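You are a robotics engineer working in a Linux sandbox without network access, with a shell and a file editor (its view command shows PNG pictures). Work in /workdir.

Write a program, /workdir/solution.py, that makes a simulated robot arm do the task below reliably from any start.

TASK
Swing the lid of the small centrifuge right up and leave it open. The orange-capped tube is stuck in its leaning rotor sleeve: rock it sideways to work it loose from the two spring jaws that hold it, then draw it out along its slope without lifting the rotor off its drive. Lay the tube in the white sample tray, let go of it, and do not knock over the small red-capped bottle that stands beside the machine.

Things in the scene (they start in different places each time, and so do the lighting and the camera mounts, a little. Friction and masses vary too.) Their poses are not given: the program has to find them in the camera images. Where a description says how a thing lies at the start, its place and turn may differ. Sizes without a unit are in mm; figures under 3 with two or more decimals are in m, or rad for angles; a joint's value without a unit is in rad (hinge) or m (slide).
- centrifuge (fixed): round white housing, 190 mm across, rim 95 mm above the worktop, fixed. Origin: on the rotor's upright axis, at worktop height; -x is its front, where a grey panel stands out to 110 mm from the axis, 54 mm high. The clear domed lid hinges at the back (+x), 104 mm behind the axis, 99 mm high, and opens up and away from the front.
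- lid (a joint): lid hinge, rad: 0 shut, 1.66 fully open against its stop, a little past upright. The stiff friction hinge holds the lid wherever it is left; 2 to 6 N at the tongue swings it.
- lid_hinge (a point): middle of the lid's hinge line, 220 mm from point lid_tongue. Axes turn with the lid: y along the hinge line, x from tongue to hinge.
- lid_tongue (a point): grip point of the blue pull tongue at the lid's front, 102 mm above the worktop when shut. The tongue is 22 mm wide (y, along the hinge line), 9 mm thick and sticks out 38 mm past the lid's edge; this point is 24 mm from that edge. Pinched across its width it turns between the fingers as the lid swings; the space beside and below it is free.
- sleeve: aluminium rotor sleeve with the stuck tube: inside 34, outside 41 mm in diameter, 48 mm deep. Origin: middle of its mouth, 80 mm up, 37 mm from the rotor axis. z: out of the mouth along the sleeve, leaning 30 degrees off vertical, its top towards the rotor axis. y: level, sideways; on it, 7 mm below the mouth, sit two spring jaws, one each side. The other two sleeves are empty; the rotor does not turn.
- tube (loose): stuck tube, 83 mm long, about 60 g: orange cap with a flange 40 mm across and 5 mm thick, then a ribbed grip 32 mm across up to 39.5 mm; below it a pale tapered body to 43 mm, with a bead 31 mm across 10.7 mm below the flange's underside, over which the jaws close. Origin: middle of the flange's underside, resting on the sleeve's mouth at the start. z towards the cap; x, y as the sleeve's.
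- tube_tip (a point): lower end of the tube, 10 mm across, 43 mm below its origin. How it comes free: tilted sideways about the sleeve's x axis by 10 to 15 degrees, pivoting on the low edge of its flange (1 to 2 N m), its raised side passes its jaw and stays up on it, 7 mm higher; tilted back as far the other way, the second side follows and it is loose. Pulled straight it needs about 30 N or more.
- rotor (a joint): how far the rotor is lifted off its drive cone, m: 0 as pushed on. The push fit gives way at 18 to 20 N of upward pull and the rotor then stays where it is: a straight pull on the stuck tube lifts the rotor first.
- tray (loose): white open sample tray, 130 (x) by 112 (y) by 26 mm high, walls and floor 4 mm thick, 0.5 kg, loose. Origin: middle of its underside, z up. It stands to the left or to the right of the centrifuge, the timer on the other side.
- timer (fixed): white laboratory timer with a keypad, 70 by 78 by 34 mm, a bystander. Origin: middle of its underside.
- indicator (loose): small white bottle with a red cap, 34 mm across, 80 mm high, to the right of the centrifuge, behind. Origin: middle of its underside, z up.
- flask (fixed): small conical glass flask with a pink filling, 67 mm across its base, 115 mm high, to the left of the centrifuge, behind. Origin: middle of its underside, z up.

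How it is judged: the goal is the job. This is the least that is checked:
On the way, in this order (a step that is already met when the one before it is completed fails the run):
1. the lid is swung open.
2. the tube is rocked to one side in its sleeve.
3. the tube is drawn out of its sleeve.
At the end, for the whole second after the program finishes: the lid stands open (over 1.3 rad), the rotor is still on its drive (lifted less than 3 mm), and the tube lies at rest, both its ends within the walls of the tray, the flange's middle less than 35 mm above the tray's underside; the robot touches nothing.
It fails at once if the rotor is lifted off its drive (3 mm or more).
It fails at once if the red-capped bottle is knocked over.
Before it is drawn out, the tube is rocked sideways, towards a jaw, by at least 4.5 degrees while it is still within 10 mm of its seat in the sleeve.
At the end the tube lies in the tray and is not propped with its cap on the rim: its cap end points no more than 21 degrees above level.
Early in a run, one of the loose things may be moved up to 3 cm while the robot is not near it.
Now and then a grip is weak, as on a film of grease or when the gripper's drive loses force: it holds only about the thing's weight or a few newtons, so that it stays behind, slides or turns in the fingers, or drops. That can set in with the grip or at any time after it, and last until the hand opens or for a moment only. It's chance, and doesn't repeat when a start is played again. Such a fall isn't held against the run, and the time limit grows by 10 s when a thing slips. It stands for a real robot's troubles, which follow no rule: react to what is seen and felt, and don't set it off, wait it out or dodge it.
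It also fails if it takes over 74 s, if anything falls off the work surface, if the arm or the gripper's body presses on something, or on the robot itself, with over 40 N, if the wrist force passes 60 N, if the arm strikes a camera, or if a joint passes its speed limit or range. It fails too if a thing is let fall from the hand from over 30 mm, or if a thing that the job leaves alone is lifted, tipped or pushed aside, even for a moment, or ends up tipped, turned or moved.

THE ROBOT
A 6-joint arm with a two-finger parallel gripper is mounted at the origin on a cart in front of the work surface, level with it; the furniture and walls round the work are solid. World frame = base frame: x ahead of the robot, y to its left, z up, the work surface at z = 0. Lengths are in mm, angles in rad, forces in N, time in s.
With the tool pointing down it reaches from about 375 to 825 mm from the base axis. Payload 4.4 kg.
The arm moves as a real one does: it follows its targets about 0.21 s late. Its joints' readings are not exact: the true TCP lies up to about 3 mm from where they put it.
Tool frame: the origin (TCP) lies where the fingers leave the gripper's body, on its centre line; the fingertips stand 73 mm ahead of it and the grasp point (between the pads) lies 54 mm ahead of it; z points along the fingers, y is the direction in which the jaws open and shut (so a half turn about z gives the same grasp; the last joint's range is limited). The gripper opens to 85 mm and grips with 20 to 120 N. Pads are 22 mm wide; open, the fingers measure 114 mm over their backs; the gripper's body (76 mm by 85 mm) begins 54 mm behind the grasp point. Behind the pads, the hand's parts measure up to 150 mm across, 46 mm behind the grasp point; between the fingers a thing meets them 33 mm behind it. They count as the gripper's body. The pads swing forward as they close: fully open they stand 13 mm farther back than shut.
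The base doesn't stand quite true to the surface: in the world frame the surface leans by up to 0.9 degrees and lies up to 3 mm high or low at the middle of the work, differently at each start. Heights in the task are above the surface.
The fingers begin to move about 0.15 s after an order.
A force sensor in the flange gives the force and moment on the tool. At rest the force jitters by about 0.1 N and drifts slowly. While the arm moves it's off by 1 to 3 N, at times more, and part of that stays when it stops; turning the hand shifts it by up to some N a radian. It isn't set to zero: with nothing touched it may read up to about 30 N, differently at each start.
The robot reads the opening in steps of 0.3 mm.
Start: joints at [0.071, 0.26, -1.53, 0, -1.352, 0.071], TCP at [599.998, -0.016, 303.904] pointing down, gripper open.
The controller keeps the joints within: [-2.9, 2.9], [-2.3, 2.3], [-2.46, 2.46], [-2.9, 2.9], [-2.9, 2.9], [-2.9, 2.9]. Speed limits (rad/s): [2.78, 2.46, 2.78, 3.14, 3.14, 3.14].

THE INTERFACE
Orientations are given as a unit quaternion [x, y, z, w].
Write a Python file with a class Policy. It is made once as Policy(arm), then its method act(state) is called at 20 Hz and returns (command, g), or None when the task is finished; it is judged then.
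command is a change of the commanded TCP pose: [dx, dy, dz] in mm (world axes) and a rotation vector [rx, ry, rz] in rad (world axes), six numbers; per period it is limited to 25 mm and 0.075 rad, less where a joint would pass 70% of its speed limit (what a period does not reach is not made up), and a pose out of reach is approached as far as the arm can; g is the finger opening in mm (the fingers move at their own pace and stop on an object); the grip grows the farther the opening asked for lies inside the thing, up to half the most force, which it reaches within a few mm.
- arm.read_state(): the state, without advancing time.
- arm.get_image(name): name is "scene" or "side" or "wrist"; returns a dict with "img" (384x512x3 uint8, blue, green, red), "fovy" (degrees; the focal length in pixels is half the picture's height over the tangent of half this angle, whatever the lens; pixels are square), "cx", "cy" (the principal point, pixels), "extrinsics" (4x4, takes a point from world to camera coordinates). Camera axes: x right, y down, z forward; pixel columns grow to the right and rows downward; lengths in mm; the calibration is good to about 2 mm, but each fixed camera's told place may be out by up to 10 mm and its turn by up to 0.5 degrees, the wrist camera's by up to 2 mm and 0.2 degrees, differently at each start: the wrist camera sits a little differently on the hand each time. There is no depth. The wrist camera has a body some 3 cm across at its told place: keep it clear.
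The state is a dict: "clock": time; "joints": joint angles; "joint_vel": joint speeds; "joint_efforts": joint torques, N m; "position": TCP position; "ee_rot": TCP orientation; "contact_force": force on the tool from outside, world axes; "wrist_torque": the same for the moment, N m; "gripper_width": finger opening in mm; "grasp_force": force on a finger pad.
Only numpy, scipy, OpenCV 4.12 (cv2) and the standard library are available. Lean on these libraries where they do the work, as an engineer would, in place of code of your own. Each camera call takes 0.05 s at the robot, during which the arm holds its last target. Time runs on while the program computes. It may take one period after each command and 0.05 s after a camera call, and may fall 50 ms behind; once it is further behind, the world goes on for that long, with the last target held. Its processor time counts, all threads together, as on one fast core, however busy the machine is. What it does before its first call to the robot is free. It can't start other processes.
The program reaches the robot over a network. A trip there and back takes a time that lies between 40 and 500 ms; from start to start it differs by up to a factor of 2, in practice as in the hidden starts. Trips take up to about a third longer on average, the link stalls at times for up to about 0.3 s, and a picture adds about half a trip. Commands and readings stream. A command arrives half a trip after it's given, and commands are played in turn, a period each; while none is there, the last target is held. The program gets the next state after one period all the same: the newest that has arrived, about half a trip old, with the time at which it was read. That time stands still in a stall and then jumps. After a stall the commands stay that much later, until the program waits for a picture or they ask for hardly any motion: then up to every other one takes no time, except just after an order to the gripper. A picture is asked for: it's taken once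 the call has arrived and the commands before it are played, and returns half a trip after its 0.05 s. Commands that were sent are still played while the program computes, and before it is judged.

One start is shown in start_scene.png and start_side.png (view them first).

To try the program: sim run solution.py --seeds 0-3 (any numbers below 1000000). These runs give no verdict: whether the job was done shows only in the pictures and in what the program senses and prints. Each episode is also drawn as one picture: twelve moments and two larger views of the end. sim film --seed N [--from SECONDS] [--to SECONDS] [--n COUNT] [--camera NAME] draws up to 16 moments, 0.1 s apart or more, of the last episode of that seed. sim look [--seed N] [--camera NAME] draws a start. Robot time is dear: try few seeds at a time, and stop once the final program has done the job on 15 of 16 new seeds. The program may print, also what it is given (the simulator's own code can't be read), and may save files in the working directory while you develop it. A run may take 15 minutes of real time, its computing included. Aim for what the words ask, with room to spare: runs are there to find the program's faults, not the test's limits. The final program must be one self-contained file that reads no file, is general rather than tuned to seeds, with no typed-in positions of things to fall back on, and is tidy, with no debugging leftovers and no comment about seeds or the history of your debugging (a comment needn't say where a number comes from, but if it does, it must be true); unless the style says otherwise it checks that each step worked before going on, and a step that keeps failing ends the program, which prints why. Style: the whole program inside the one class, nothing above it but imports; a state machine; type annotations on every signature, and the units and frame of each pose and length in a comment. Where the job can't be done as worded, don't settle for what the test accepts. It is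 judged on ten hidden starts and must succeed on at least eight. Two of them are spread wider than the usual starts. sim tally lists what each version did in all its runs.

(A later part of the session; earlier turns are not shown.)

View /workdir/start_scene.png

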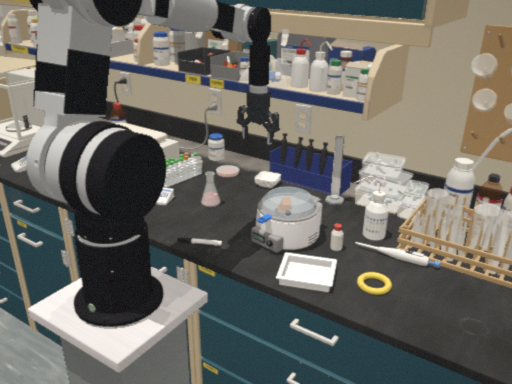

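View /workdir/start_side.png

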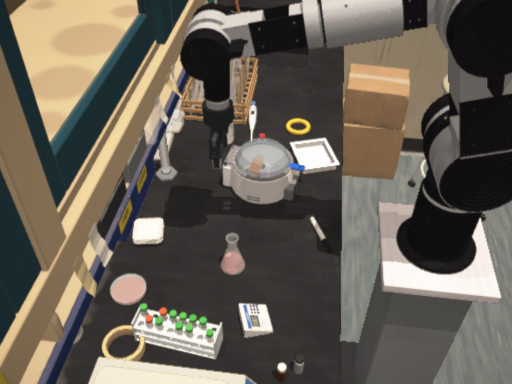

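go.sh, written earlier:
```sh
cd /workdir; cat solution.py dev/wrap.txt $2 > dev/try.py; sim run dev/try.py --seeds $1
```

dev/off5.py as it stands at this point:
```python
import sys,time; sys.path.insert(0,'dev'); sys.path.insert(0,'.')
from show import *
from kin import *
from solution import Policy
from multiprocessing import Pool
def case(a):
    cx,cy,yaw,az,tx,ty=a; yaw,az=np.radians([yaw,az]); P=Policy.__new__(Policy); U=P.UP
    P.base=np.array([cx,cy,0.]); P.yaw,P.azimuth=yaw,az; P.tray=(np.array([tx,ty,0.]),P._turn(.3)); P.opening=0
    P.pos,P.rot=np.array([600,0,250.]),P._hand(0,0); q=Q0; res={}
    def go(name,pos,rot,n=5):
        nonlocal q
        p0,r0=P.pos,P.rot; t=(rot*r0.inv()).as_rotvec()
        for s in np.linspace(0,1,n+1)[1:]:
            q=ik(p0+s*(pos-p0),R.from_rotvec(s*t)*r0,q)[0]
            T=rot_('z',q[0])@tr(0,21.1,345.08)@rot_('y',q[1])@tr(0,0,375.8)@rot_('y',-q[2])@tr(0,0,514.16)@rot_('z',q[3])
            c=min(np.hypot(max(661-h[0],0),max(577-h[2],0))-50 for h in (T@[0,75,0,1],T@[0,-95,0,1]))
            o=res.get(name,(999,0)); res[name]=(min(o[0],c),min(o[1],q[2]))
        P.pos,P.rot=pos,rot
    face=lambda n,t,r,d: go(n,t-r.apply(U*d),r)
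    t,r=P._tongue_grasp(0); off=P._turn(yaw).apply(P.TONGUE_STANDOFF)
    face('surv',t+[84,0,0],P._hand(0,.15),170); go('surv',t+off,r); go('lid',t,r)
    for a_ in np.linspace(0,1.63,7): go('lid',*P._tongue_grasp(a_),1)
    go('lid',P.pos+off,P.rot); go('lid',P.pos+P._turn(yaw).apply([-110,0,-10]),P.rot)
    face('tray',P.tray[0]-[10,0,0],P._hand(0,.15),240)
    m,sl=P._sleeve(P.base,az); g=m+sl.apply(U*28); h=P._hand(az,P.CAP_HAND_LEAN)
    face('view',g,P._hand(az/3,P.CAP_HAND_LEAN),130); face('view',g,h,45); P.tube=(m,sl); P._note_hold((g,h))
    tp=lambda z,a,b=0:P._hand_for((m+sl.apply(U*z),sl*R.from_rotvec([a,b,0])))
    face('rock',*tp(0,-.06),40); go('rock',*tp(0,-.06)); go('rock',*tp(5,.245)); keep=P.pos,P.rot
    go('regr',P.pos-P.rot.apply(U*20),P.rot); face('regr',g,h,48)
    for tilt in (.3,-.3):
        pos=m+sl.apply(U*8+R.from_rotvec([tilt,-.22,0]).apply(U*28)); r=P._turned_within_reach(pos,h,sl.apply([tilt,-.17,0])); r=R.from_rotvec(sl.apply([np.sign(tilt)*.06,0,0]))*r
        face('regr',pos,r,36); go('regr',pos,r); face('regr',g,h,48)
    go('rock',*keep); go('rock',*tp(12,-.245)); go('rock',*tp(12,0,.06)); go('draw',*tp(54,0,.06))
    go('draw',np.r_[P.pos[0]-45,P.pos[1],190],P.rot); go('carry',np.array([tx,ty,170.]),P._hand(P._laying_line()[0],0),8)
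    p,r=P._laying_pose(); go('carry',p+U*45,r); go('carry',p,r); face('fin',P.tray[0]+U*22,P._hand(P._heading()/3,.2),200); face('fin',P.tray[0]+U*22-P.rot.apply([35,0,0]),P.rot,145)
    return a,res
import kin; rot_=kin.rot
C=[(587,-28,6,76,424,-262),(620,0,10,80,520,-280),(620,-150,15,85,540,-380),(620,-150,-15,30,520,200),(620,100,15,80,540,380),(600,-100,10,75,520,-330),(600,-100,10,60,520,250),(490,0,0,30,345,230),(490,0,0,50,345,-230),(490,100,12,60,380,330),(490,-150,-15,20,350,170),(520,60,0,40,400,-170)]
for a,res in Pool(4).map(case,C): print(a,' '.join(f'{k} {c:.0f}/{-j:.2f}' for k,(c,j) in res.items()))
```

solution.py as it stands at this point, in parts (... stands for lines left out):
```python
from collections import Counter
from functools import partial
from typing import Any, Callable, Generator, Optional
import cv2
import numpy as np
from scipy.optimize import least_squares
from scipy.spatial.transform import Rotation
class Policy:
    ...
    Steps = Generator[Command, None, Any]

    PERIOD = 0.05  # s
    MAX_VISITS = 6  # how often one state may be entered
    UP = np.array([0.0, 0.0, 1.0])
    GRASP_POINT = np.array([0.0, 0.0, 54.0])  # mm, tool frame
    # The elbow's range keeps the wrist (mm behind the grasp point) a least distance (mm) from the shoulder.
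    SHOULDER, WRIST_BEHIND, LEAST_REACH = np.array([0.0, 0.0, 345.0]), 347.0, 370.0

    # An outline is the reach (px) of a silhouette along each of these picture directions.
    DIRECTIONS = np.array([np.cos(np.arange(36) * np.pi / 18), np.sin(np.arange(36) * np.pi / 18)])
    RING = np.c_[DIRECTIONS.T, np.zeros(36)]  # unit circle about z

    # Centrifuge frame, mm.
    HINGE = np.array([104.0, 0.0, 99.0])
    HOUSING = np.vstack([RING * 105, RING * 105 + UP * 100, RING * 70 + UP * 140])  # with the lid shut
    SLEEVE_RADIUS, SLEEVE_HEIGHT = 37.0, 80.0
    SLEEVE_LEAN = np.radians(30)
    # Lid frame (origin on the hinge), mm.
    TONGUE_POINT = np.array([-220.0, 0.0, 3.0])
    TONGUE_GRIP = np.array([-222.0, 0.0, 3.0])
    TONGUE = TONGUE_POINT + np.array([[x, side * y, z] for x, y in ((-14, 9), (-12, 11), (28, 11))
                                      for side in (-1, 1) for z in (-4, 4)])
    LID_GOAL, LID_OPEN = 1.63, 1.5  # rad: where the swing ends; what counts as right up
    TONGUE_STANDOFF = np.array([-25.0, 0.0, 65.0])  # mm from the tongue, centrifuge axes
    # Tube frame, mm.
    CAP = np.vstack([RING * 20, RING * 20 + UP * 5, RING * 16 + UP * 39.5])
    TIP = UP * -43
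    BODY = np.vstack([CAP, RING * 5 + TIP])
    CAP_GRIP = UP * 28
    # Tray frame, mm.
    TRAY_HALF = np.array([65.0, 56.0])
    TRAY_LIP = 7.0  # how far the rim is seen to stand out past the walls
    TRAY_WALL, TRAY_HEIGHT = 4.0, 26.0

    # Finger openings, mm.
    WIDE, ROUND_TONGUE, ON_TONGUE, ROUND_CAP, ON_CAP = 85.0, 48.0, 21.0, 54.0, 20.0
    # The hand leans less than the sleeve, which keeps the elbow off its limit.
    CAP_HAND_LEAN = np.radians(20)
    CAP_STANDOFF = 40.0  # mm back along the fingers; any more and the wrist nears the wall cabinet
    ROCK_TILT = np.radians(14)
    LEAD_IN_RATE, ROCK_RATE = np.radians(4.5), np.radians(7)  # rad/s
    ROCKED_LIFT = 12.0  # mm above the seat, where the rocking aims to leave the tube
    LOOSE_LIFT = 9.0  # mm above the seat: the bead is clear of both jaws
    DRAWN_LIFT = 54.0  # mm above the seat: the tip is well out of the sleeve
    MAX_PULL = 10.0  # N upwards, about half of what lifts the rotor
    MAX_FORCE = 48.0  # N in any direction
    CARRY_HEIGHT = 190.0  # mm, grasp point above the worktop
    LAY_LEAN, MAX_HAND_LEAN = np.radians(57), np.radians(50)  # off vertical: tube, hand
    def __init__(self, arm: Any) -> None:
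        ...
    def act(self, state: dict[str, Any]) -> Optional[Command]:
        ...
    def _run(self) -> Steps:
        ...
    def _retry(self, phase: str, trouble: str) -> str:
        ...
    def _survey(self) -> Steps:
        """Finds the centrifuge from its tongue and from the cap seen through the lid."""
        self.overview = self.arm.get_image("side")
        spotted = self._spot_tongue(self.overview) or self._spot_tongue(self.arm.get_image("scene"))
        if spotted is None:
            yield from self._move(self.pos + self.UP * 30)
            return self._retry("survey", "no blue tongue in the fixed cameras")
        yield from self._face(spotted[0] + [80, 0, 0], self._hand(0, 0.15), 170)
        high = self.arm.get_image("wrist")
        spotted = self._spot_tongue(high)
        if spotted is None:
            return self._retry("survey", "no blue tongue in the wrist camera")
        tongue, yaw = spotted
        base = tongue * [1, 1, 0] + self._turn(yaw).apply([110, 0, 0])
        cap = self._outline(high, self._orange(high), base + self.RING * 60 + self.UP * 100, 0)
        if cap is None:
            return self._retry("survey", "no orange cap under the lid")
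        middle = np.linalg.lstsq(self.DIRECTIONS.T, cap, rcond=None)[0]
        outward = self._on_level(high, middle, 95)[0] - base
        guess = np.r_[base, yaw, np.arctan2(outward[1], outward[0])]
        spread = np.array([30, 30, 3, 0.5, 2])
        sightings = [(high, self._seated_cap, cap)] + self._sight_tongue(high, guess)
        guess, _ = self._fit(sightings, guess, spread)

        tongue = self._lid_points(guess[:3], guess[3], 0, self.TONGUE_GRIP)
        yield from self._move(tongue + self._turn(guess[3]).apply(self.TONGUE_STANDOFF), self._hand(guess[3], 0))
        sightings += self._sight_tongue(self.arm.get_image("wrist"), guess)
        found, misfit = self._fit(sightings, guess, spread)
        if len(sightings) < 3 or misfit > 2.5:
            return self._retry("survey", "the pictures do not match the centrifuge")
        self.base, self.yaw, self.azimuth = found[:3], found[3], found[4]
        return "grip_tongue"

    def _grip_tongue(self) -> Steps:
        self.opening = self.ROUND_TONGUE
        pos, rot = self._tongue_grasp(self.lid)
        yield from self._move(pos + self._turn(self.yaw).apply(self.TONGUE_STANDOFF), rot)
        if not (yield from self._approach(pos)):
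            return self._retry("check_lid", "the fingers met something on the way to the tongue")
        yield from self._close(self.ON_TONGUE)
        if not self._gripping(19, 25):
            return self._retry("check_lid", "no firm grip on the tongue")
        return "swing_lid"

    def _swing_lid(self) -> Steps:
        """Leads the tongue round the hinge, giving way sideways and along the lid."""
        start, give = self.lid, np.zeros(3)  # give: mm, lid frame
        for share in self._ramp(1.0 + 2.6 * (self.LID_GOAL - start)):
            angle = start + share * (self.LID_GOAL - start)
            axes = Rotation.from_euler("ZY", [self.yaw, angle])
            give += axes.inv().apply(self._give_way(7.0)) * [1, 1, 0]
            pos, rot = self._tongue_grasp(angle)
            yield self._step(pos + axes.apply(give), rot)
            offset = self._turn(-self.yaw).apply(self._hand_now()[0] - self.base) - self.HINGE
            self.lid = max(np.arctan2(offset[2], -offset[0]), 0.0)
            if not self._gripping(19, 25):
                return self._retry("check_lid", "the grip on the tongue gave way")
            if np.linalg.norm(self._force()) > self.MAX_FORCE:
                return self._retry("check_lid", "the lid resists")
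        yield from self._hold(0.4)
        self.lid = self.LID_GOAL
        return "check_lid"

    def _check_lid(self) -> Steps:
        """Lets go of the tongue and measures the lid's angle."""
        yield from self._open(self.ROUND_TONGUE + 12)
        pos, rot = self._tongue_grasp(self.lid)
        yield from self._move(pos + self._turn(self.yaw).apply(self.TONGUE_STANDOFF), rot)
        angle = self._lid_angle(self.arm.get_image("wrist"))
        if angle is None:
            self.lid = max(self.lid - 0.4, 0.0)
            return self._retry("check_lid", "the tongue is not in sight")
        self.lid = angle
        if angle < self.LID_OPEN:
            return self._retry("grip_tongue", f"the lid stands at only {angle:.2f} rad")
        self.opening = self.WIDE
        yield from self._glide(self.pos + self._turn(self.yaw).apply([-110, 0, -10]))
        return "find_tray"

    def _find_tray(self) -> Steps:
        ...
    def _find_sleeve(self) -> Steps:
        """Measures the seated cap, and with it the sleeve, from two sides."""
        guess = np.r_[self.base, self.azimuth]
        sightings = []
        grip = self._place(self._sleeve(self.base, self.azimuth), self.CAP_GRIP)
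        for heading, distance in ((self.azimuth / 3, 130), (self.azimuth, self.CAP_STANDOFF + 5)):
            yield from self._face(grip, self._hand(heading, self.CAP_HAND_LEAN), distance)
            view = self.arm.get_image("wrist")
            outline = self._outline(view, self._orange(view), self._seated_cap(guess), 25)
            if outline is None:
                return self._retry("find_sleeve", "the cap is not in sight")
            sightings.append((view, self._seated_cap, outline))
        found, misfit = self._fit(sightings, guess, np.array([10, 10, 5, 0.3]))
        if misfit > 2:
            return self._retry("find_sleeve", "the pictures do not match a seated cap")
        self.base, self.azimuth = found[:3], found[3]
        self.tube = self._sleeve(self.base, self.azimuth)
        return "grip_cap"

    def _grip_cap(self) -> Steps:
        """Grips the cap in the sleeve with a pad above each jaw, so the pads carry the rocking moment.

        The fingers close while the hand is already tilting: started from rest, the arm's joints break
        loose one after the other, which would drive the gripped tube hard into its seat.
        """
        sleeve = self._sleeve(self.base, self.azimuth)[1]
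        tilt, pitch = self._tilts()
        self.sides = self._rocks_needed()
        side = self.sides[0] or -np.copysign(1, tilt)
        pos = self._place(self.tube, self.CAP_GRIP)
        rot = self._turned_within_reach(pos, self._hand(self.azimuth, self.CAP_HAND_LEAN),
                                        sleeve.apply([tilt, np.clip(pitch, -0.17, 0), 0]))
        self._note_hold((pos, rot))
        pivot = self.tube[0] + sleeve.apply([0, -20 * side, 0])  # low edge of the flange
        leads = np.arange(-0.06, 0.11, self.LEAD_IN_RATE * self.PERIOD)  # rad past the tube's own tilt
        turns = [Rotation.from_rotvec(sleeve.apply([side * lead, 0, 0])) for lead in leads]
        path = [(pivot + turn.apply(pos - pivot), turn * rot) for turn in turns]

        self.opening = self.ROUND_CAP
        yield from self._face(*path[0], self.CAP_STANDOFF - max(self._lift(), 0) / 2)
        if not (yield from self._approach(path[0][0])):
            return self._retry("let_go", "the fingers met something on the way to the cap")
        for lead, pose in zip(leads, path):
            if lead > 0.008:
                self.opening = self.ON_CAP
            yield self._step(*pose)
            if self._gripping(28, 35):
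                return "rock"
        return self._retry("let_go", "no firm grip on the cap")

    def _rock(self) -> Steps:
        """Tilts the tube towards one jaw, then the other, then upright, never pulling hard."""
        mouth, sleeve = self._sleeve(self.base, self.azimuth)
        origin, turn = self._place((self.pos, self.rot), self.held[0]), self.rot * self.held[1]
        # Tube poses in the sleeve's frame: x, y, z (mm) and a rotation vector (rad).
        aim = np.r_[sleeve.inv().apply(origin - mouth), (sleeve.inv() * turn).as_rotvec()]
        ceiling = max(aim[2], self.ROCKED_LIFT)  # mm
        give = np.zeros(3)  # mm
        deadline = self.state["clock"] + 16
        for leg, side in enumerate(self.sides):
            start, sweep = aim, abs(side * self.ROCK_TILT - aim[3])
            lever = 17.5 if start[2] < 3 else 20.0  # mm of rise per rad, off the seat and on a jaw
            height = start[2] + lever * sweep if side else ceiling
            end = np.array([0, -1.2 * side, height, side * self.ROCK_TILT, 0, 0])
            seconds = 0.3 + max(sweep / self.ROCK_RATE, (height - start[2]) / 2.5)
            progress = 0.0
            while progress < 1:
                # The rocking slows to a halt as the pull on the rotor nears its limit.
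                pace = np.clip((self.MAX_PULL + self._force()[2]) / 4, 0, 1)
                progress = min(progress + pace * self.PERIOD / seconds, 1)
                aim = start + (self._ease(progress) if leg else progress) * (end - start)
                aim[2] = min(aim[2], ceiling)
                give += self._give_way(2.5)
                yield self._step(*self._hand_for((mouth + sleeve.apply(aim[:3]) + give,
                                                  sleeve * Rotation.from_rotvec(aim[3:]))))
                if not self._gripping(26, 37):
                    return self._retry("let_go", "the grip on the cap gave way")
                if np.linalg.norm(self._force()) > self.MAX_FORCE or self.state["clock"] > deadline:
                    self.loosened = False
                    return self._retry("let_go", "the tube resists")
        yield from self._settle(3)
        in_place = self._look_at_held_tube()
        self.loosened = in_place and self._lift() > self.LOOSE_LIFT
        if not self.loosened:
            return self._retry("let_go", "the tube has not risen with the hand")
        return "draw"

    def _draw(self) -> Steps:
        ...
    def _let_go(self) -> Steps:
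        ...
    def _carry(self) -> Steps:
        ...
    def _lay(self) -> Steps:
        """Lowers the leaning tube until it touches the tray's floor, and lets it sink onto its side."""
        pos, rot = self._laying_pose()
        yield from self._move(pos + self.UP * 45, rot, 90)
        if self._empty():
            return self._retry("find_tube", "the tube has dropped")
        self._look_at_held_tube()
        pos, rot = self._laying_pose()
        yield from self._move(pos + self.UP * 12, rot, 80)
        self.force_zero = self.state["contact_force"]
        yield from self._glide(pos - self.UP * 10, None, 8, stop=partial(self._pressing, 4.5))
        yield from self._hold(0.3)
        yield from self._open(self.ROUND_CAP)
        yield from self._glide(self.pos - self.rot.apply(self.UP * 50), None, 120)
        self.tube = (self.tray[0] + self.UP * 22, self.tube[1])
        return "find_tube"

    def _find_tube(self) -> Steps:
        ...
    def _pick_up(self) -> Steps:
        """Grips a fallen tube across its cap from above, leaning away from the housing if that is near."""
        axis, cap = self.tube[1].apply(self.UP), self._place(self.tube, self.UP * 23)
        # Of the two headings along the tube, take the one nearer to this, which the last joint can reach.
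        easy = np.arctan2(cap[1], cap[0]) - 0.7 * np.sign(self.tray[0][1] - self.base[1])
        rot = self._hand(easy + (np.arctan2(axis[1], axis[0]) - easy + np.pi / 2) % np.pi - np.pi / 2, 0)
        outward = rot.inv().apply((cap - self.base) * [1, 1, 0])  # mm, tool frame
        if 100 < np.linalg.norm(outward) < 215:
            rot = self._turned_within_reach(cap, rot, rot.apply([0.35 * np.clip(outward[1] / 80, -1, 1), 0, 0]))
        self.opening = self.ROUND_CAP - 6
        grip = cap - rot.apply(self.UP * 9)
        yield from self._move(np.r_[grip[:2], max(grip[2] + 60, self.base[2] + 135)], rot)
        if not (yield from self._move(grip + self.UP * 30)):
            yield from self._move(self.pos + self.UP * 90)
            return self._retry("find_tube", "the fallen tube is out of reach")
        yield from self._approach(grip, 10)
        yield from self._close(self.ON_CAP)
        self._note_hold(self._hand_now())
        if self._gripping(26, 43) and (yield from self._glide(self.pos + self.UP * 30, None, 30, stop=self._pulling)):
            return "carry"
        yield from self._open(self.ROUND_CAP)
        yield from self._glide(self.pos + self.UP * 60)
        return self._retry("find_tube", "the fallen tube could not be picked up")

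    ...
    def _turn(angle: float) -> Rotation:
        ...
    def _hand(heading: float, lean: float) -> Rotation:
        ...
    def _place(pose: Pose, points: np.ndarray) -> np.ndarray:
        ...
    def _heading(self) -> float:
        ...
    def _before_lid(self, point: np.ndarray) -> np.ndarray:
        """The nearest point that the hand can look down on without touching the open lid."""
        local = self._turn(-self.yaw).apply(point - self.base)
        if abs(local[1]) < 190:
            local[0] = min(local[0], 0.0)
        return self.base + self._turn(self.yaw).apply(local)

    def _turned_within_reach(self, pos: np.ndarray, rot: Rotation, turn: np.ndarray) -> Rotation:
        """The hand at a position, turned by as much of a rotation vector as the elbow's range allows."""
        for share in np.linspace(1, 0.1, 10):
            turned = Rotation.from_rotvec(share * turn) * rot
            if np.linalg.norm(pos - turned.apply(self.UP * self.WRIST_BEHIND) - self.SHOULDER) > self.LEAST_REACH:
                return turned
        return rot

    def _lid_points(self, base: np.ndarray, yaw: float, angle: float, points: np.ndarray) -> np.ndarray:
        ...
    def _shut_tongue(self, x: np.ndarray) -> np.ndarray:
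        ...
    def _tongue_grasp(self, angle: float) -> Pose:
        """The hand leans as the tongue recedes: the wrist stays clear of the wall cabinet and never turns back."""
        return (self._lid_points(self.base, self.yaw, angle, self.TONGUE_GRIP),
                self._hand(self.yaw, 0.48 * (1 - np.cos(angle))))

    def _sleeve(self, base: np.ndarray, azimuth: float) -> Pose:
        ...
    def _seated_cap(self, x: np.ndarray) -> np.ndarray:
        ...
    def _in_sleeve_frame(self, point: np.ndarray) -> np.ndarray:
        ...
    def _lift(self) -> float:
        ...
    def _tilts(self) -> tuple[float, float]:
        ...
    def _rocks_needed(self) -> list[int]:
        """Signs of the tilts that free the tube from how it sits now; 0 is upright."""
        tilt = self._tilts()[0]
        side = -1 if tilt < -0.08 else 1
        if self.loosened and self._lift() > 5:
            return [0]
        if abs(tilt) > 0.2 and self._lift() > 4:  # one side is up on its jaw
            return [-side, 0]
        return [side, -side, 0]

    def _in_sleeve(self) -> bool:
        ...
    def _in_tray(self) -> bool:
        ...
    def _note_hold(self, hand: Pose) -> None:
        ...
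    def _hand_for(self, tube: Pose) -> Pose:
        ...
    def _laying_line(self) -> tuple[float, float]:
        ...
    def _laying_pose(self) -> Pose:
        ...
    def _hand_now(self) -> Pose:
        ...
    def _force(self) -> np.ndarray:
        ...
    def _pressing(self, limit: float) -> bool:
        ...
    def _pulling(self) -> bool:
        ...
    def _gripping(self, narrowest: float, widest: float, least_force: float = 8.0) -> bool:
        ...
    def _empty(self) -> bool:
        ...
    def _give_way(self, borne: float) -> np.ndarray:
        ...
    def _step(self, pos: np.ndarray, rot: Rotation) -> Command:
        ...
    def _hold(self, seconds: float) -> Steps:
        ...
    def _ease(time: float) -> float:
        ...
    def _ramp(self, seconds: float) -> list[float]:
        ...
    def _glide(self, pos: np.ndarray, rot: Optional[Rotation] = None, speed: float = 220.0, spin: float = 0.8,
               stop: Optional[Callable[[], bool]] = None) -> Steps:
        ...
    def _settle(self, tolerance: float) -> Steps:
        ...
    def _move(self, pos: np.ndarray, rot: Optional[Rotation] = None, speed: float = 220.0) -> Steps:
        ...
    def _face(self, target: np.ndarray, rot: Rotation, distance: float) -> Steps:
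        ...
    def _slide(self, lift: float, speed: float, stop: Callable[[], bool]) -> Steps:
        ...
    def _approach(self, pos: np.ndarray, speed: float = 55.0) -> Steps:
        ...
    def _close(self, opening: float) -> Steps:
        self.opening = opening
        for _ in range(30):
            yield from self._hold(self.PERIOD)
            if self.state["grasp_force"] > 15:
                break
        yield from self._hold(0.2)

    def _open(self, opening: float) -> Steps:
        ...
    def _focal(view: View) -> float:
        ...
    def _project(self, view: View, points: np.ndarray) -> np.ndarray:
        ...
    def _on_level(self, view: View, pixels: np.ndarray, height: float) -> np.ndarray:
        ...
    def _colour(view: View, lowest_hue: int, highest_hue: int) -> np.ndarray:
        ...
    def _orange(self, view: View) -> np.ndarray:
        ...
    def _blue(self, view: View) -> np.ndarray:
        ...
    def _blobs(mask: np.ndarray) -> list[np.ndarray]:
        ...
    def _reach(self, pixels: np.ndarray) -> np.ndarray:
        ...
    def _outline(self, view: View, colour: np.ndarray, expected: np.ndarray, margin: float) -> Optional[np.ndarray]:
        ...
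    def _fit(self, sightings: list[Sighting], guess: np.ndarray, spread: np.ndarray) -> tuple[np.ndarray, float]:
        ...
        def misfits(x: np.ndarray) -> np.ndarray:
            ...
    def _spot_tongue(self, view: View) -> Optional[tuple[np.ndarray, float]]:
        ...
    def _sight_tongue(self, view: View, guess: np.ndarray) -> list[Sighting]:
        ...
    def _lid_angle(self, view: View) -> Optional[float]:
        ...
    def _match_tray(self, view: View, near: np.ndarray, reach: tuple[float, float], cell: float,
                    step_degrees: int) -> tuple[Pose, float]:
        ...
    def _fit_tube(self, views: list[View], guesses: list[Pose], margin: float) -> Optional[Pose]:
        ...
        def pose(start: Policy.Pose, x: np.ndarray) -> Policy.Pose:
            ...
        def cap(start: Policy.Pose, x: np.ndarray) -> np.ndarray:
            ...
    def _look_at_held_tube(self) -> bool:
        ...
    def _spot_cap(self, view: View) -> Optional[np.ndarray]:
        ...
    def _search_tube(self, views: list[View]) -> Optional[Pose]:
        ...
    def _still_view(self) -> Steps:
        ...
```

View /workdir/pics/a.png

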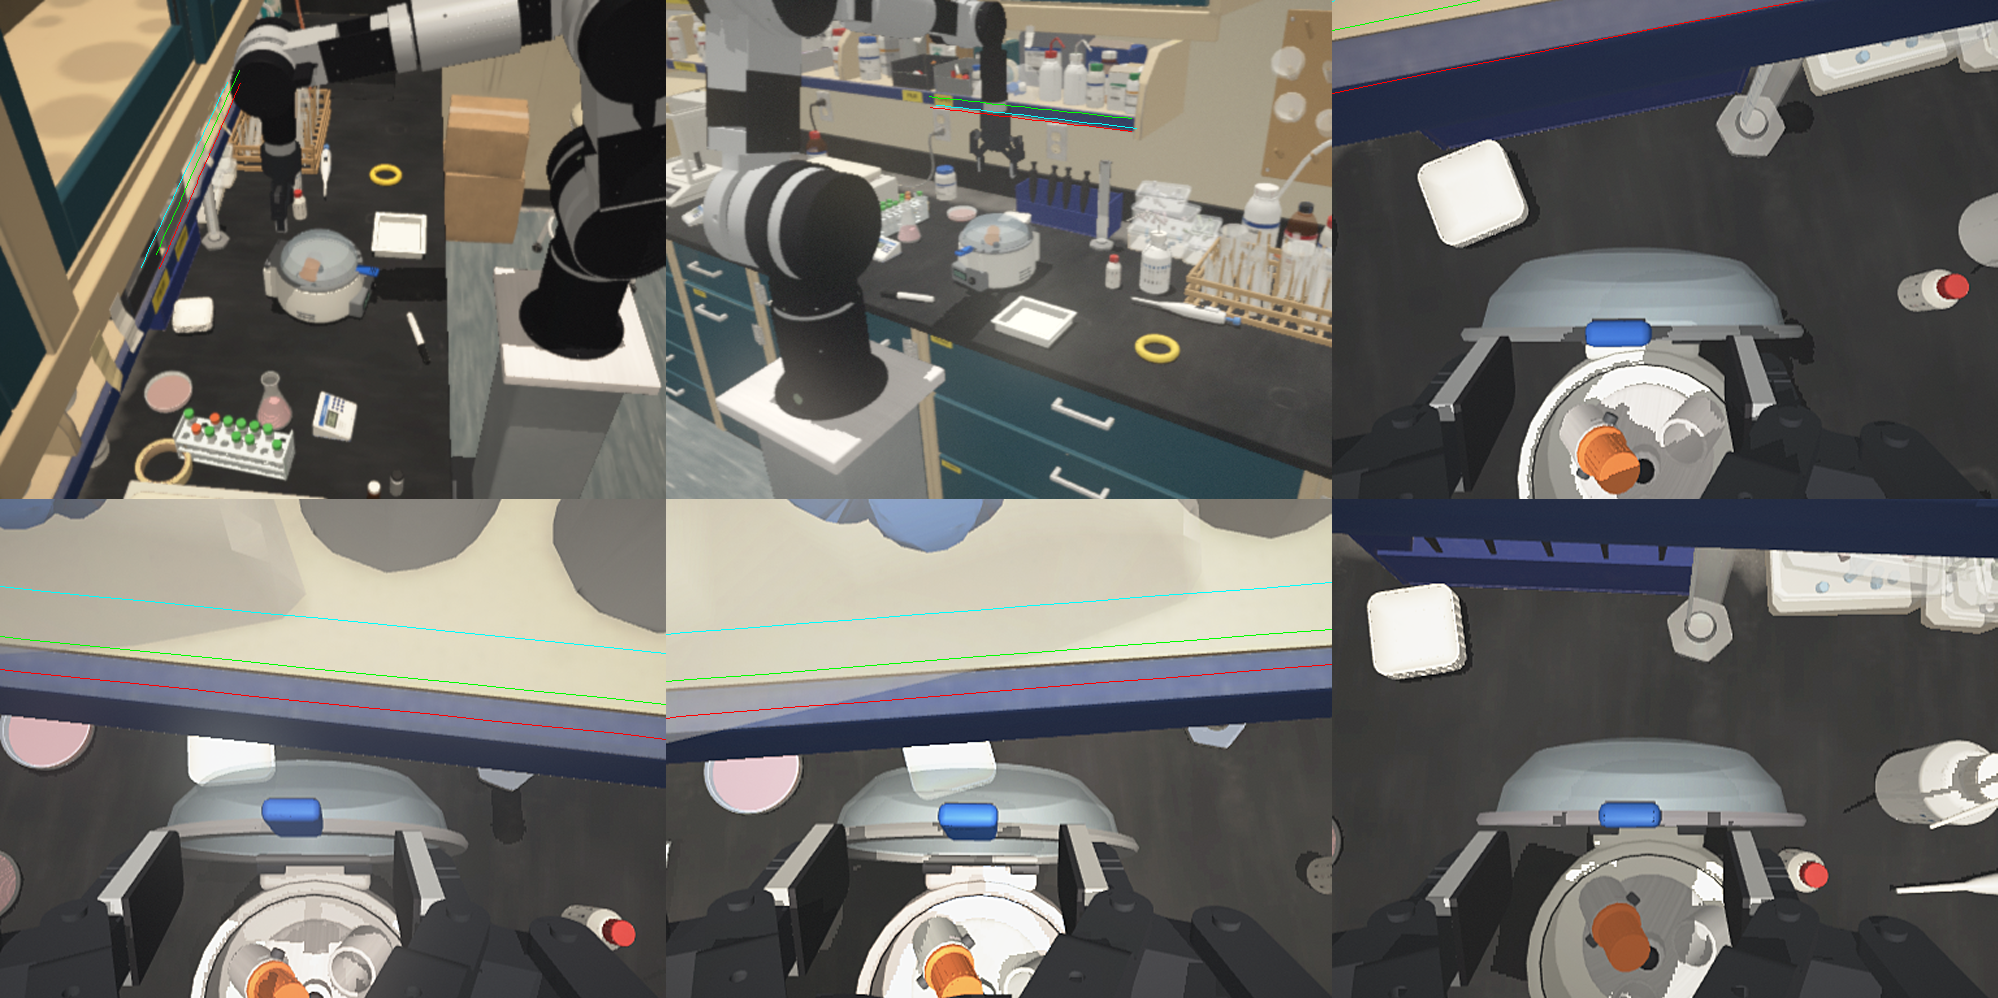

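```bash
cd /workdir; python3 - <<'E'
s=open('solution.py').read()
def rep(a,b):
    global s
    assert s.count(a)==1,(a,s.count(a)); s=s.replace(a,b)
rep("347.0, 370.0\n","347.0, 370.0\n    # Greatest x (mm) of the wrist and of the grasp point that keeps the arm off the shelf behind the work.\n    WRIST_LIMIT, GRASP_LIMIT = 660.0, 716.0\n")
rep('''        """The hand leans as the tongue recedes: the wrist stays clear of the wall cabinet and never turns back."""
        return (self._lid_points(self.base, self.yaw, angle, self.TONGUE_GRIP),
                self._hand(self.yaw, 0.48 * (1 - np.cos(angle))))
''','''        """The hand leans as the tongue recedes, so that the wrist just rises: clear of the shelf, no joint turning back."""
        return (self._lid_points(self.base, self.yaw, angle, self.TONGUE_GRIP),
                self._hand(self.yaw, np.arcsin(0.66 * (1 - np.cos(angle)))))

    def _lid_goal(self) -> float:
        """Just short of the lid's stop, or as far as the shelf lets the hand follow."""
        for angle in np.arange(self.LID_GOAL, self.LID_LEAST, -0.01):
            if self._tongue_grasp(angle)[0][0] < self.GRASP_LIMIT:
                return angle
        return self.LID_LEAST
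''')
rep("LID_GOAL, LID_OPEN = 1.63, 1.5  # rad: where the swing ends; what counts as right up","LID_GOAL, LID_LEAST = 1.63, 1.48  # rad: where the swing ends; the same with the shelf close behind")
rep('''        start, give = self.lid, np.zeros(3)  # give: mm, lid frame
        for share in self._ramp(1.0 + 2.6 * (self.LID_GOAL - start)):
            angle = start + share * (self.LID_GOAL - start)
''','''        start, goal = self.lid, self._lid_goal()
        give = np.zeros(3)  # mm, lid frame
        for share in self._ramp(1.0 + 2.6 * (goal - start)):
            angle = start + share * (goal - start)
''')
rep("self.lid = self.LID_GOAL","self.lid = goal"); rep("angle < self.LID_OPEN","angle < self._lid_goal() - 0.1")
rep("    TONGUE_STANDOFF = np.array([-25.0, 0.0, 65.0])  # mm from the tongue, centrifuge axes\n","")
rep("    CAP_STANDOFF","    TONGUE_STANDOFF = 70.0  # mm back along the fingers\n    CAP_STANDOFF") if False else None
rep("    CAP_STANDOFF = 40.0","    TONGUE_STANDOFF = 65.0  # mm back along the fingers\n    CAP_STANDOFF = 40.0")
rep("yield from self._move(tongue + self._turn(guess[3]).apply(self.TONGUE_STANDOFF), self._hand(guess[3], 0))","yield from self._face(tongue, self._hand(guess[3], 0), self.TONGUE_STANDOFF)")
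rep('''        yield from self._move(pos + self._turn(self.yaw).apply(self.TONGUE_STANDOFF), rot)
        if not''','''        yield from self._face(pos, rot, self.TONGUE_STANDOFF)
        if not''')
rep('''        pos, rot = self._tongue_grasp(self.lid)
        yield from self._move(pos + self._turn(self.yaw).apply(self.TONGUE_STANDOFF), rot)
''','''        yield from self._face(*self._tongue_grasp(self.lid), self.TONGUE_STANDOFF)
''')
rep("yield from self._glide(self.pos + self._turn(self.yaw).apply([-110, 0, -10]))","yield from self._glide(self.base + self._turn(self.yaw).apply([-40, 0, 330]), self._hand(self.yaw, 0.15))")
rep('''        """The hand at a position, turned by as much of a rotation vector as the elbow's range allows."""
        for share in np.linspace(1, 0.1, 10):
            turned = Rotation.from_rotvec(share * turn) * rot
            if np.linalg.norm(pos - turned.apply(self.UP * self.WRIST_BEHIND) - self.SHOULDER) > self.LEAST_REACH:
                return turned
        return rot
''','''        """As much of a turn (rotation vector) of the hand at a pose as the elbow's range and the shelf allow."""
        for share in np.linspace(1, 0.05, 20):
            wrist = pos - (Rotation.from_rotvec(share * turn) * rot).apply(self.UP * self.WRIST_BEHIND)
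            if np.linalg.norm(wrist - self.SHOULDER) > self.LEAST_REACH and wrist[0] < self.WRIST_LIMIT:
                return share * turn
        return np.zeros(3)
''')
rep("def _turned_within_reach(self, pos: np.ndarray, rot: Rotation, turn: np.ndarray) -> Rotation:","def _room_to_turn(self, pos: np.ndarray, rot: Rotation, turn: np.ndarray) -> np.ndarray:")
rep("            rot = self._turned_within_reach(cap, rot, rot.apply([0.35 * np.clip(outward[1] / 80, -1, 1), 0, 0]))\n","            roll = rot.apply([0.35 * np.clip(outward[1] / 80, -1, 1), 0, 0])\n            rot = Rotation.from_rotvec(self._room_to_turn(cap, rot, roll)) * rot\n")
rep('''        rot = self._turned_within_reach(pos, self._hand(self.azimuth, self.CAP_HAND_LEAN),
                                        sleeve.apply([tilt, np.clip(pitch, -0.17, 0), 0]))
''','''        rot = self._hand(self.azimuth, self.CAP_HAND_LEAN)
        run_up = sleeve.apply([side * self.LEAD_IN, 0, 0])
        along_tube = sleeve.apply([tilt, np.clip(pitch, -0.17, 0), 0])
        rot = Rotation.from_rotvec(self._room_to_turn(pos, rot, along_tube - run_up) + run_up) * rot
''')
rep("np.arange(-0.06, 0.11,","np.arange(-self.LEAD_IN, 0.11,")
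rep("    LEAD_IN_RATE, ROCK","    LEAD_IN = 0.06  # rad of tilting before the fingers close\n    LEAD_IN_RATE, ROCK")
rep('''        side = -1 if tilt < -0.08 else 1
''','''        side = 1 if tilt > 0.08 else -1  # from upright, towards the robot first
''')
rep('''            start, sweep = aim, abs(side * self.ROCK_TILT - aim[3])
''','''            wanted = sleeve.apply([side * self.ROCK_TILT, 0, 0])
            tilt = side * np.linalg.norm(self._room_to_turn(*upright, wanted)) if side > 0 else side * self.ROCK_TILT
            start, sweep = aim, abs(tilt - aim[3])
''')
rep("height, side * self.ROCK_TILT, 0, 0]","height, tilt, 0, 0]")
rep("        give = np.zeros(3)  # mm\n","        upright = self._hand_for((mouth, sleeve))\n        give = np.zeros(3)  # mm\n")
rep('''        yield from self._move(pos + self.UP * 12, rot, 80)
        self.force_zero = self.state["contact_force"]
        yield from self._glide(pos - self.UP * 10, None, 8, stop=partial(self._pressing, 4.5))
        yield from self._hold(0.3)
''','''        axis = (rot * self.held[1]).apply(self.UP)
        if 0.35 < axis[2] < 0.8:
            yield from self._move(pos + self.UP * 12, rot, 80)
            self.force_zero = self.state["contact_force"]
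            yield from self._glide(pos - self.UP * 10, None, 8, stop=partial(self._pressing, 4.5))
            yield from self._hold(0.3)
        else:  # level or upright, the tube cannot yield by turning in the fingers: stop just short of the floor
            yield from self._move(pos + self.UP * 8, rot, 40)
''')
open('solution.py','w').write(s)
s=open('dev/off5.py').read()
s=s.replace("; off=P._turn(yaw).apply(P.TONGUE_STANDOFF)","").replace("go('surv',t+off,r)","face('surv',t,r,65)").replace("np.linspace(0,1.63,7)","np.linspace(0,P._lid_goal(),7)")
s=s.replace("go('lid',P.pos+off,P.rot); go('lid',P.pos+P._turn(yaw).apply([-110,0,-10]),P.rot)","face('lid',P.pos,P.rot,65); go('lid',P.base+P._turn(yaw).apply([-40,0,330]),P._hand(yaw,.15))")
s=s.replace("c=min(np.hypot(max(661-h[0],0),max(577-h[2],0))-50 for h in (T@[0,75,0,1],T@[0,-95,0,1]))","""d=lambda h:min(np.hypot(max(661-h[0],0),max(577-h[2],0)),np.hypot(max(722-h[0],0),max(h[2]-388,355-h[2],0)),np.hypot(max(770-h[0],0),max(355-h[2],0)))
            F=fk(q); c=min([d(h)-50 for h in (T@[0,75,0,1],T@[0,-95,0,1])]+[d(F@[x,y,z,1]) for x in (-38,38) for y in (-42,42) for z in (0,-20,-40,-70)]+[d(F@[0,0,z,1])-33 for z in range(-280,-80,20)]+[d(F@[73,14,-70,1])-20])""")
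s=s.replace("face('rock',*tp(0,-.06),40); go('rock',*tp(0,-.06)); go('rock',*tp(5,.245))","face('rock',*tp(0,.06),40); go('rock',*tp(0,.06)); A=np.linalg.norm(P._room_to_turn(*tp(0,0),sl.apply([.245,0,0]))); res['tilt']=(np.degrees(A),-P._lid_goal()); go('rock',*tp(5,-.245))").replace("tp(12,-.245)","tp(12,A)")
s=s.replace("r=P._turned_within_reach(pos,h,sl.apply([tilt,-.17,0])); r=R.from_rotvec(sl.apply([np.sign(tilt)*.06,0,0]))*r","r=R.from_rotvec(P._room_to_turn(pos,h,sl.apply([tilt*1.2,-.17,0])))*h").replace("tp(54,0,.06)","tp(54,0,.06)")
s+='''
P=Policy.__new__(Policy)
for cx,cy,yaw in ((583,62,-5),(538,-30,-11),(576,82,10),(519,-152,2),(490,0,15),(500,-150,15)):
    P.base=np.array([cx,cy,0.]); P.yaw=np.radians(yaw); q=Q0; Q=[]
    for a in np.linspace(0,1.63,10): q=ik(*P._tongue_grasp(a),q)[0]; Q.append(q)
    q=ik(P._tongue_grasp(a)[0]-P._tongue_grasp(a)[1].apply([0,0,65]),P._tongue_grasp(a)[1],q)[0]
    D=np.diff(Q,axis=0)*1000; print(cx,cy,yaw,*[f'j{j+1} '+' '.join(f'{d:.0f}' for d in D[:,j])+' |' for j in (0,1,2,3,4)],Q[-1][4].round(2),q[3:5].round(2))
'''
open('dev/off5.py','w').write(s)
E
python3 dev/off5.py
```

```text
(587, -28, 6, 76, 424, -262) surv 34/1.99 lid 22/2.04 tray 137/2.04 view 32/2.05 rock 22/1.96 tilt 14/1.63 regr 5/2.07 draw 32/1.77 carry 69/1.91 fin 201/2.09
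(620, 0, 10, 80, 520, -280) surv 27/1.90 lid 5/1.95 tray 95/1.81 view 13/1.91 rock 12/1.86 tilt 9/1.52 regr 9/1.97 draw 10/1.68 carry 31/1.69 fin 113/1.87
(620, -150, 15, 85, 540, -380) surv 28/1.81 lid 1/1.85 tray 53/1.60 view -3/1.78 rock 5/1.70 tilt 8/1.53 regr 3/1.75 draw -12/1.52 carry -4/1.52 fin 82/1.64
(620, -150, -15, 30, 520, 200) surv 27/1.86 lid 1/1.90 tray 97/1.93 view 53/1.99 rock 40/1.94 tilt 14/1.53 regr 30/2.18 draw 48/1.80 carry 65/1.95 fin 114/1.97
(620, 100, 15, 80, 540, 380) surv 25/1.88 lid 1/1.93 tray 87/1.68 view 24/1.91 rock 16/1.88 tilt 9/1.53 regr 12/2.03 draw 24/1.70 carry 68/1.77 fin 153/1.74
(600, -100, 10, 75, 520, -330) surv 32/1.92 lid 10/1.96 tray 87/1.74 view 17/1.89 rock 8/1.87 tilt 14/1.61 regr -1/1.96 draw 15/1.68 carry 34/1.68 fin 106/1.78
(600, -100, 10, 60, 520, 250) surv 32/1.92 lid 10/1.96 tray 116/1.89 view 34/2.00 rock 23/1.94 tilt 14/1.61 regr 8/2.09 draw 32/1.76 carry 80/1.96 fin 176/2.04
(490, 0, 0, 30, 345, 230) surv 53/2.24 lid 122/2.30 tray 209/2.25 view 187/2.31 rock 127/2.36 tilt 14/1.63 regr 127/2.37 draw 185/2.24 carry 231/2.30 fin 346/2.38
(490, 0, 0, 50, 345, -230) surv 53/2.24 lid 122/2.30 tray 209/2.22 view 165/2.27 rock 95/2.33 tilt 14/1.63 regr 77/2.34 draw 166/2.16 carry 203/2.16 fin 275/2.29
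(490, 100, 12, 60, 380, 330) surv 52/2.22 lid 116/2.28 tray 202/2.04 view 177/2.24 rock 96/2.31 tilt 14/1.63 regr 65/2.32 draw 179/2.15 carry 216/2.18 fin 310/2.12
(490, -150, -15, 20, 350, 170) surv 53/2.19 lid 115/2.24 tray 211/2.32 view 172/2.35 rock 121/2.30 tilt 14/1.63 regr 143/2.33 draw 164/2.15 carry 231/2.32 fin 298/2.37
(520, 60, 0, 40, 400, -170) surv 46/2.16 lid 92/2.21 tray 182/2.21 view 160/2.23 rock 97/2.27 tilt 14/1.63 regr 83/2.36 draw 160/2.15 carry 174/2.14 fin 239/2.28
583 62 -5 j1 -0 -0 -0 0 0 -0 -1 -2 -8 | j2 -57 -46 -34 -24 -15 -8 -1 7 21 | j3 29 34 36 33 23 8 -13 -38 -69 | j4 -4 -11 -18 -25 -33 -43 -58 -90 -181 | j5 -76 -50 -21 11 45 82 123 168 219 | -0.51 [-0.4 -0.6]
538 -30 -11 j1 -0 -0 -0 0 0 -0 -0 -2 -6 | j2 -61 -48 -35 -24 -15 -8 -1 6 21 | j3 31 37 39 35 26 10 -11 -37 -68 | j4 -3 -9 -15 -21 -27 -35 -48 -74 -150 | j5 -82 -54 -24 9 45 83 124 171 226 | -0.52 [-0.3 -0.7]
576 82 10 j1 -0 -0 0 0 0 0 0 0 -0 | j2 -57 -46 -34 -24 -15 -8 -1 7 22 | j3 30 36 38 36 27 13 -7 -29 -52 | j4 -1 -2 -3 -4 -5 -7 -9 -15 -31 | j5 -76 -50 -20 12 47 85 126 173 229 | -0.49 [-0.1 -0.6]
519 -152 2 j1 0 0 -0 -0 -1 -1 -2 -3 -7 | j2 -60 -48 -35 -24 -15 -8 -1 7 22 | j3 32 39 42 40 32 19 1 -18 -33 | j4 4 10 17 23 30 38 51 77 140 | j5 -82 -56 -28 3 37 73 111 150 187 | -0.62 [ 0.4 -0.7]
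490 0 15 j1 0 0 -0 -0 -1 -1 -1 -2 -5 | j2 -65 -50 -35 -23 -14 -7 -2 6 20 | j3 35 42 45 43 34 19 -1 -22 -40 | j4 3 8 13 17 22 29 38 57 107 | j5 -89 -61 -30 4 39 76 116 158 202 | -0.61 [ 0.3 -0.8]
500 -150 15 j1 1 0 -0 -1 -2 -3 -5 -8 -16 | j2 -61 -48 -35 -24 -14 -7 -1 7 22 | j3 32 40 44 43 36 23 5 -13 -29 | j4 7 19 31 43 55 68 88 121 188 | j5 -84 -62 -37 -9 21 53 86 116 137 | -0.79 [ 0.6 -0.9]
```

```bash
cd /workdir; sed -i 's/660.0, 716.0/645.0, 710.0/; s/48.0, 21.0,/48.0, 21.25,/; s/\["grasp_force"\] > 15/["grasp_force"] > 10/' solution.py
run(){ (cat solution.py dev/wrap.txt; echo "FAULTS=$2"; cat dev/inj.txt) > dev/try_$1.py; sim run dev/try_$1.py --seeds $1; }
run 9 "['rock','drop']" ; bash dev/go.sh 16-17
```

```text
seed 9: ran (67.38 s, 1.19 s of it while the program computed)
  peaks (forces smoothed over 0.04 s; joint_speed as a share of its limit): {'wrist_N': 43.06, 'joint_speed': 0.38}
  printed:
    log 219077629
      [2.5] survey [586.04 -29.1   -6.73] yaw 6.1 az 73.0 [0.42, 0.41]
      [5.1] grip_tongue  
      [10.8] swing_lid |F|max 43 Fz -33.2..18.4  
      [13.4] check_lid lid 1.61 [('tray', [416.0, -254.0], 70, 0.92)]
      [15.5] find_tray  [('tray', [426.0, -262.0], 162, 0.94)]
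      [19.6] find_sleeve [587.79 -28.56  -6.64] yaw 6.1 az 76.6 [0.49]
      [23.2] grip_cap |F|max 3 Fz -0.7..1.6 held [0. 0. 0.] pitch 10 
       INJECT rock
    26.0 s, rock: the grip on the cap gave way.
      [26.0] rock |F|max 16 Fz -9.2..10.9 tube@sleeve [0. 0. 0.] tilt 0.0 held [0. 0. 0.] pitch 10 
      [27.7] let_go tube@sleeve [-1.87  1.93  7.24] tilt -16.7  [0.34]
      [31.5] grip_cap |F|max 2 Fz -1.5..0.9 held [-0. -0.  0.] pitch 10 
      [38.5] rock |F|max 8 Fz -2.8..5.1 tube@sleeve [ 0.47 -0.96 10.58] tilt -0.7 held [-2.29  0.3   2.6 ] pitch 16 [0.24, 0.25, 0.24]
      [40.5] draw |F|max 3 Fz -3.2..-1.6 tube@sleeve [ 0.4  -0.67 53.45] tilt -0.1 held [-2.47  0.59  3.24] pitch 17 [0.25, 0.26, 0.25]
       INJECT drop
    41.9 s, carry: the tube has dropped.
      [41.9] carry  
    45.1 s, find_tube: the pictures do not match the cap.
    50.0 s, find_tube: the pictures do not match the cap.
    53.0 s, find_tube: the pictures do not match the cap.
    57.8 s, find_tube: the pictures do not match the cap.
    60.9 s, find_tube: the pictures do not match the cap.
    65.7 s, find_tube: the pictures do not match the cap.
    Giving up at 'find_tube': the pictures do not match the cap.
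seed 9 drawn, picture: /workdir/pics/film_18_9.png
1 run
seed 16: ran (51.72 s, 0.51 s of it while the program computed)
  peaks (forces smoothed over 0.04 s; joint_speed as a share of its limit): {'wrist_N': 42.79, 'joint_speed': 0.41}
  printed:
    log 219229385
      [2.6] survey [598.64 -42.95  -3.1 ] yaw -3.5 az 61.6 [0.4, 0.5]
      [5.4] grip_tongue  
      [10.9] swing_lid |F|max 44 Fz -33.1..10.5  
      [13.7] check_lid lid 1.59 [('tray', [479.0, -293.0], 140, 0.93)]
      [15.7] find_tray  [('tray', [459.0, -281.0], 135, 0.96)]
      [19.7] find_sleeve [599.9  -45.01  -0.34] yaw -3.5 az 65.2 [0.97]
      [23.6] grip_cap |F|max 5 Fz -1.5..1.4 held [-0. -0. -0.] pitch 10 
      [32.6] rock |F|max 12 Fz -3.1..5.6 tube@sleeve [-0.91 -0.77 12.73] tilt -0.2 held [-2.51 -0.87 -0.01] pitch 12 [0.3, 0.3, 0.3]
      [34.6] draw |F|max 2 Fz -2.2..-1.0 tube@sleeve [ 0.61 -0.7  53.53] tilt -0.3 held [-2.53 -0.55  0.55] pitch 13 [0.25, 0.25, 0.25]
      [37.2] carry  
      [44.3] lay |F|max 2 Fz -2.0..1.3 held [-2.88 -1.14  0.47] pitch 12 [0.32, 0.32, 0.32]
    Done at 49.9 s: the lid is open and the tube lies in the tray.
      [49.9] find_tube tip [ 23.78 -37.85  28.63] top [-20.82  31.08  20.55] elev -5.6 [('tray', [459.0, -281.0], 135, 0.86), 1.7, 2.05, 2.08, 1.73, 1.74, 0.49, 0.49, 1.7]
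seed 17: ran (19.44 s)
  peaks (forces smoothed over 0.04 s; joint_speed as a share of its limit): {'wrist_N': 44.25, 'joint_speed': 0.31}
  printed:
    log 219228001
      [2.7] survey [ 586.78 -121.13   -3.39] yaw -3.2 az 55.5 [0.3, 0.44]
      [5.3] grip_tongue  
      [11.0] swing_lid |F|max 47 Fz -42.7..18.2  
    12.5 s, check_lid: the tongue is not in sight.
    13.8 s, check_lid: the tongue is not in sight.
    14.9 s, check_lid: the tongue is not in sight.
    16.0 s, check_lid: the tongue is not in sight.
    17.1 s, check_lid: the tongue is not in sight.
    17.9 s, check_lid: the tongue is not in sight.
    Giving up at 'check_lid': the tongue is not in sight.
seed 16 drawn, picture: /workdir/pics/film_20_16.png
seed 17 drawn, picture: /workdir/pics/film_20_17.png
2 run
```

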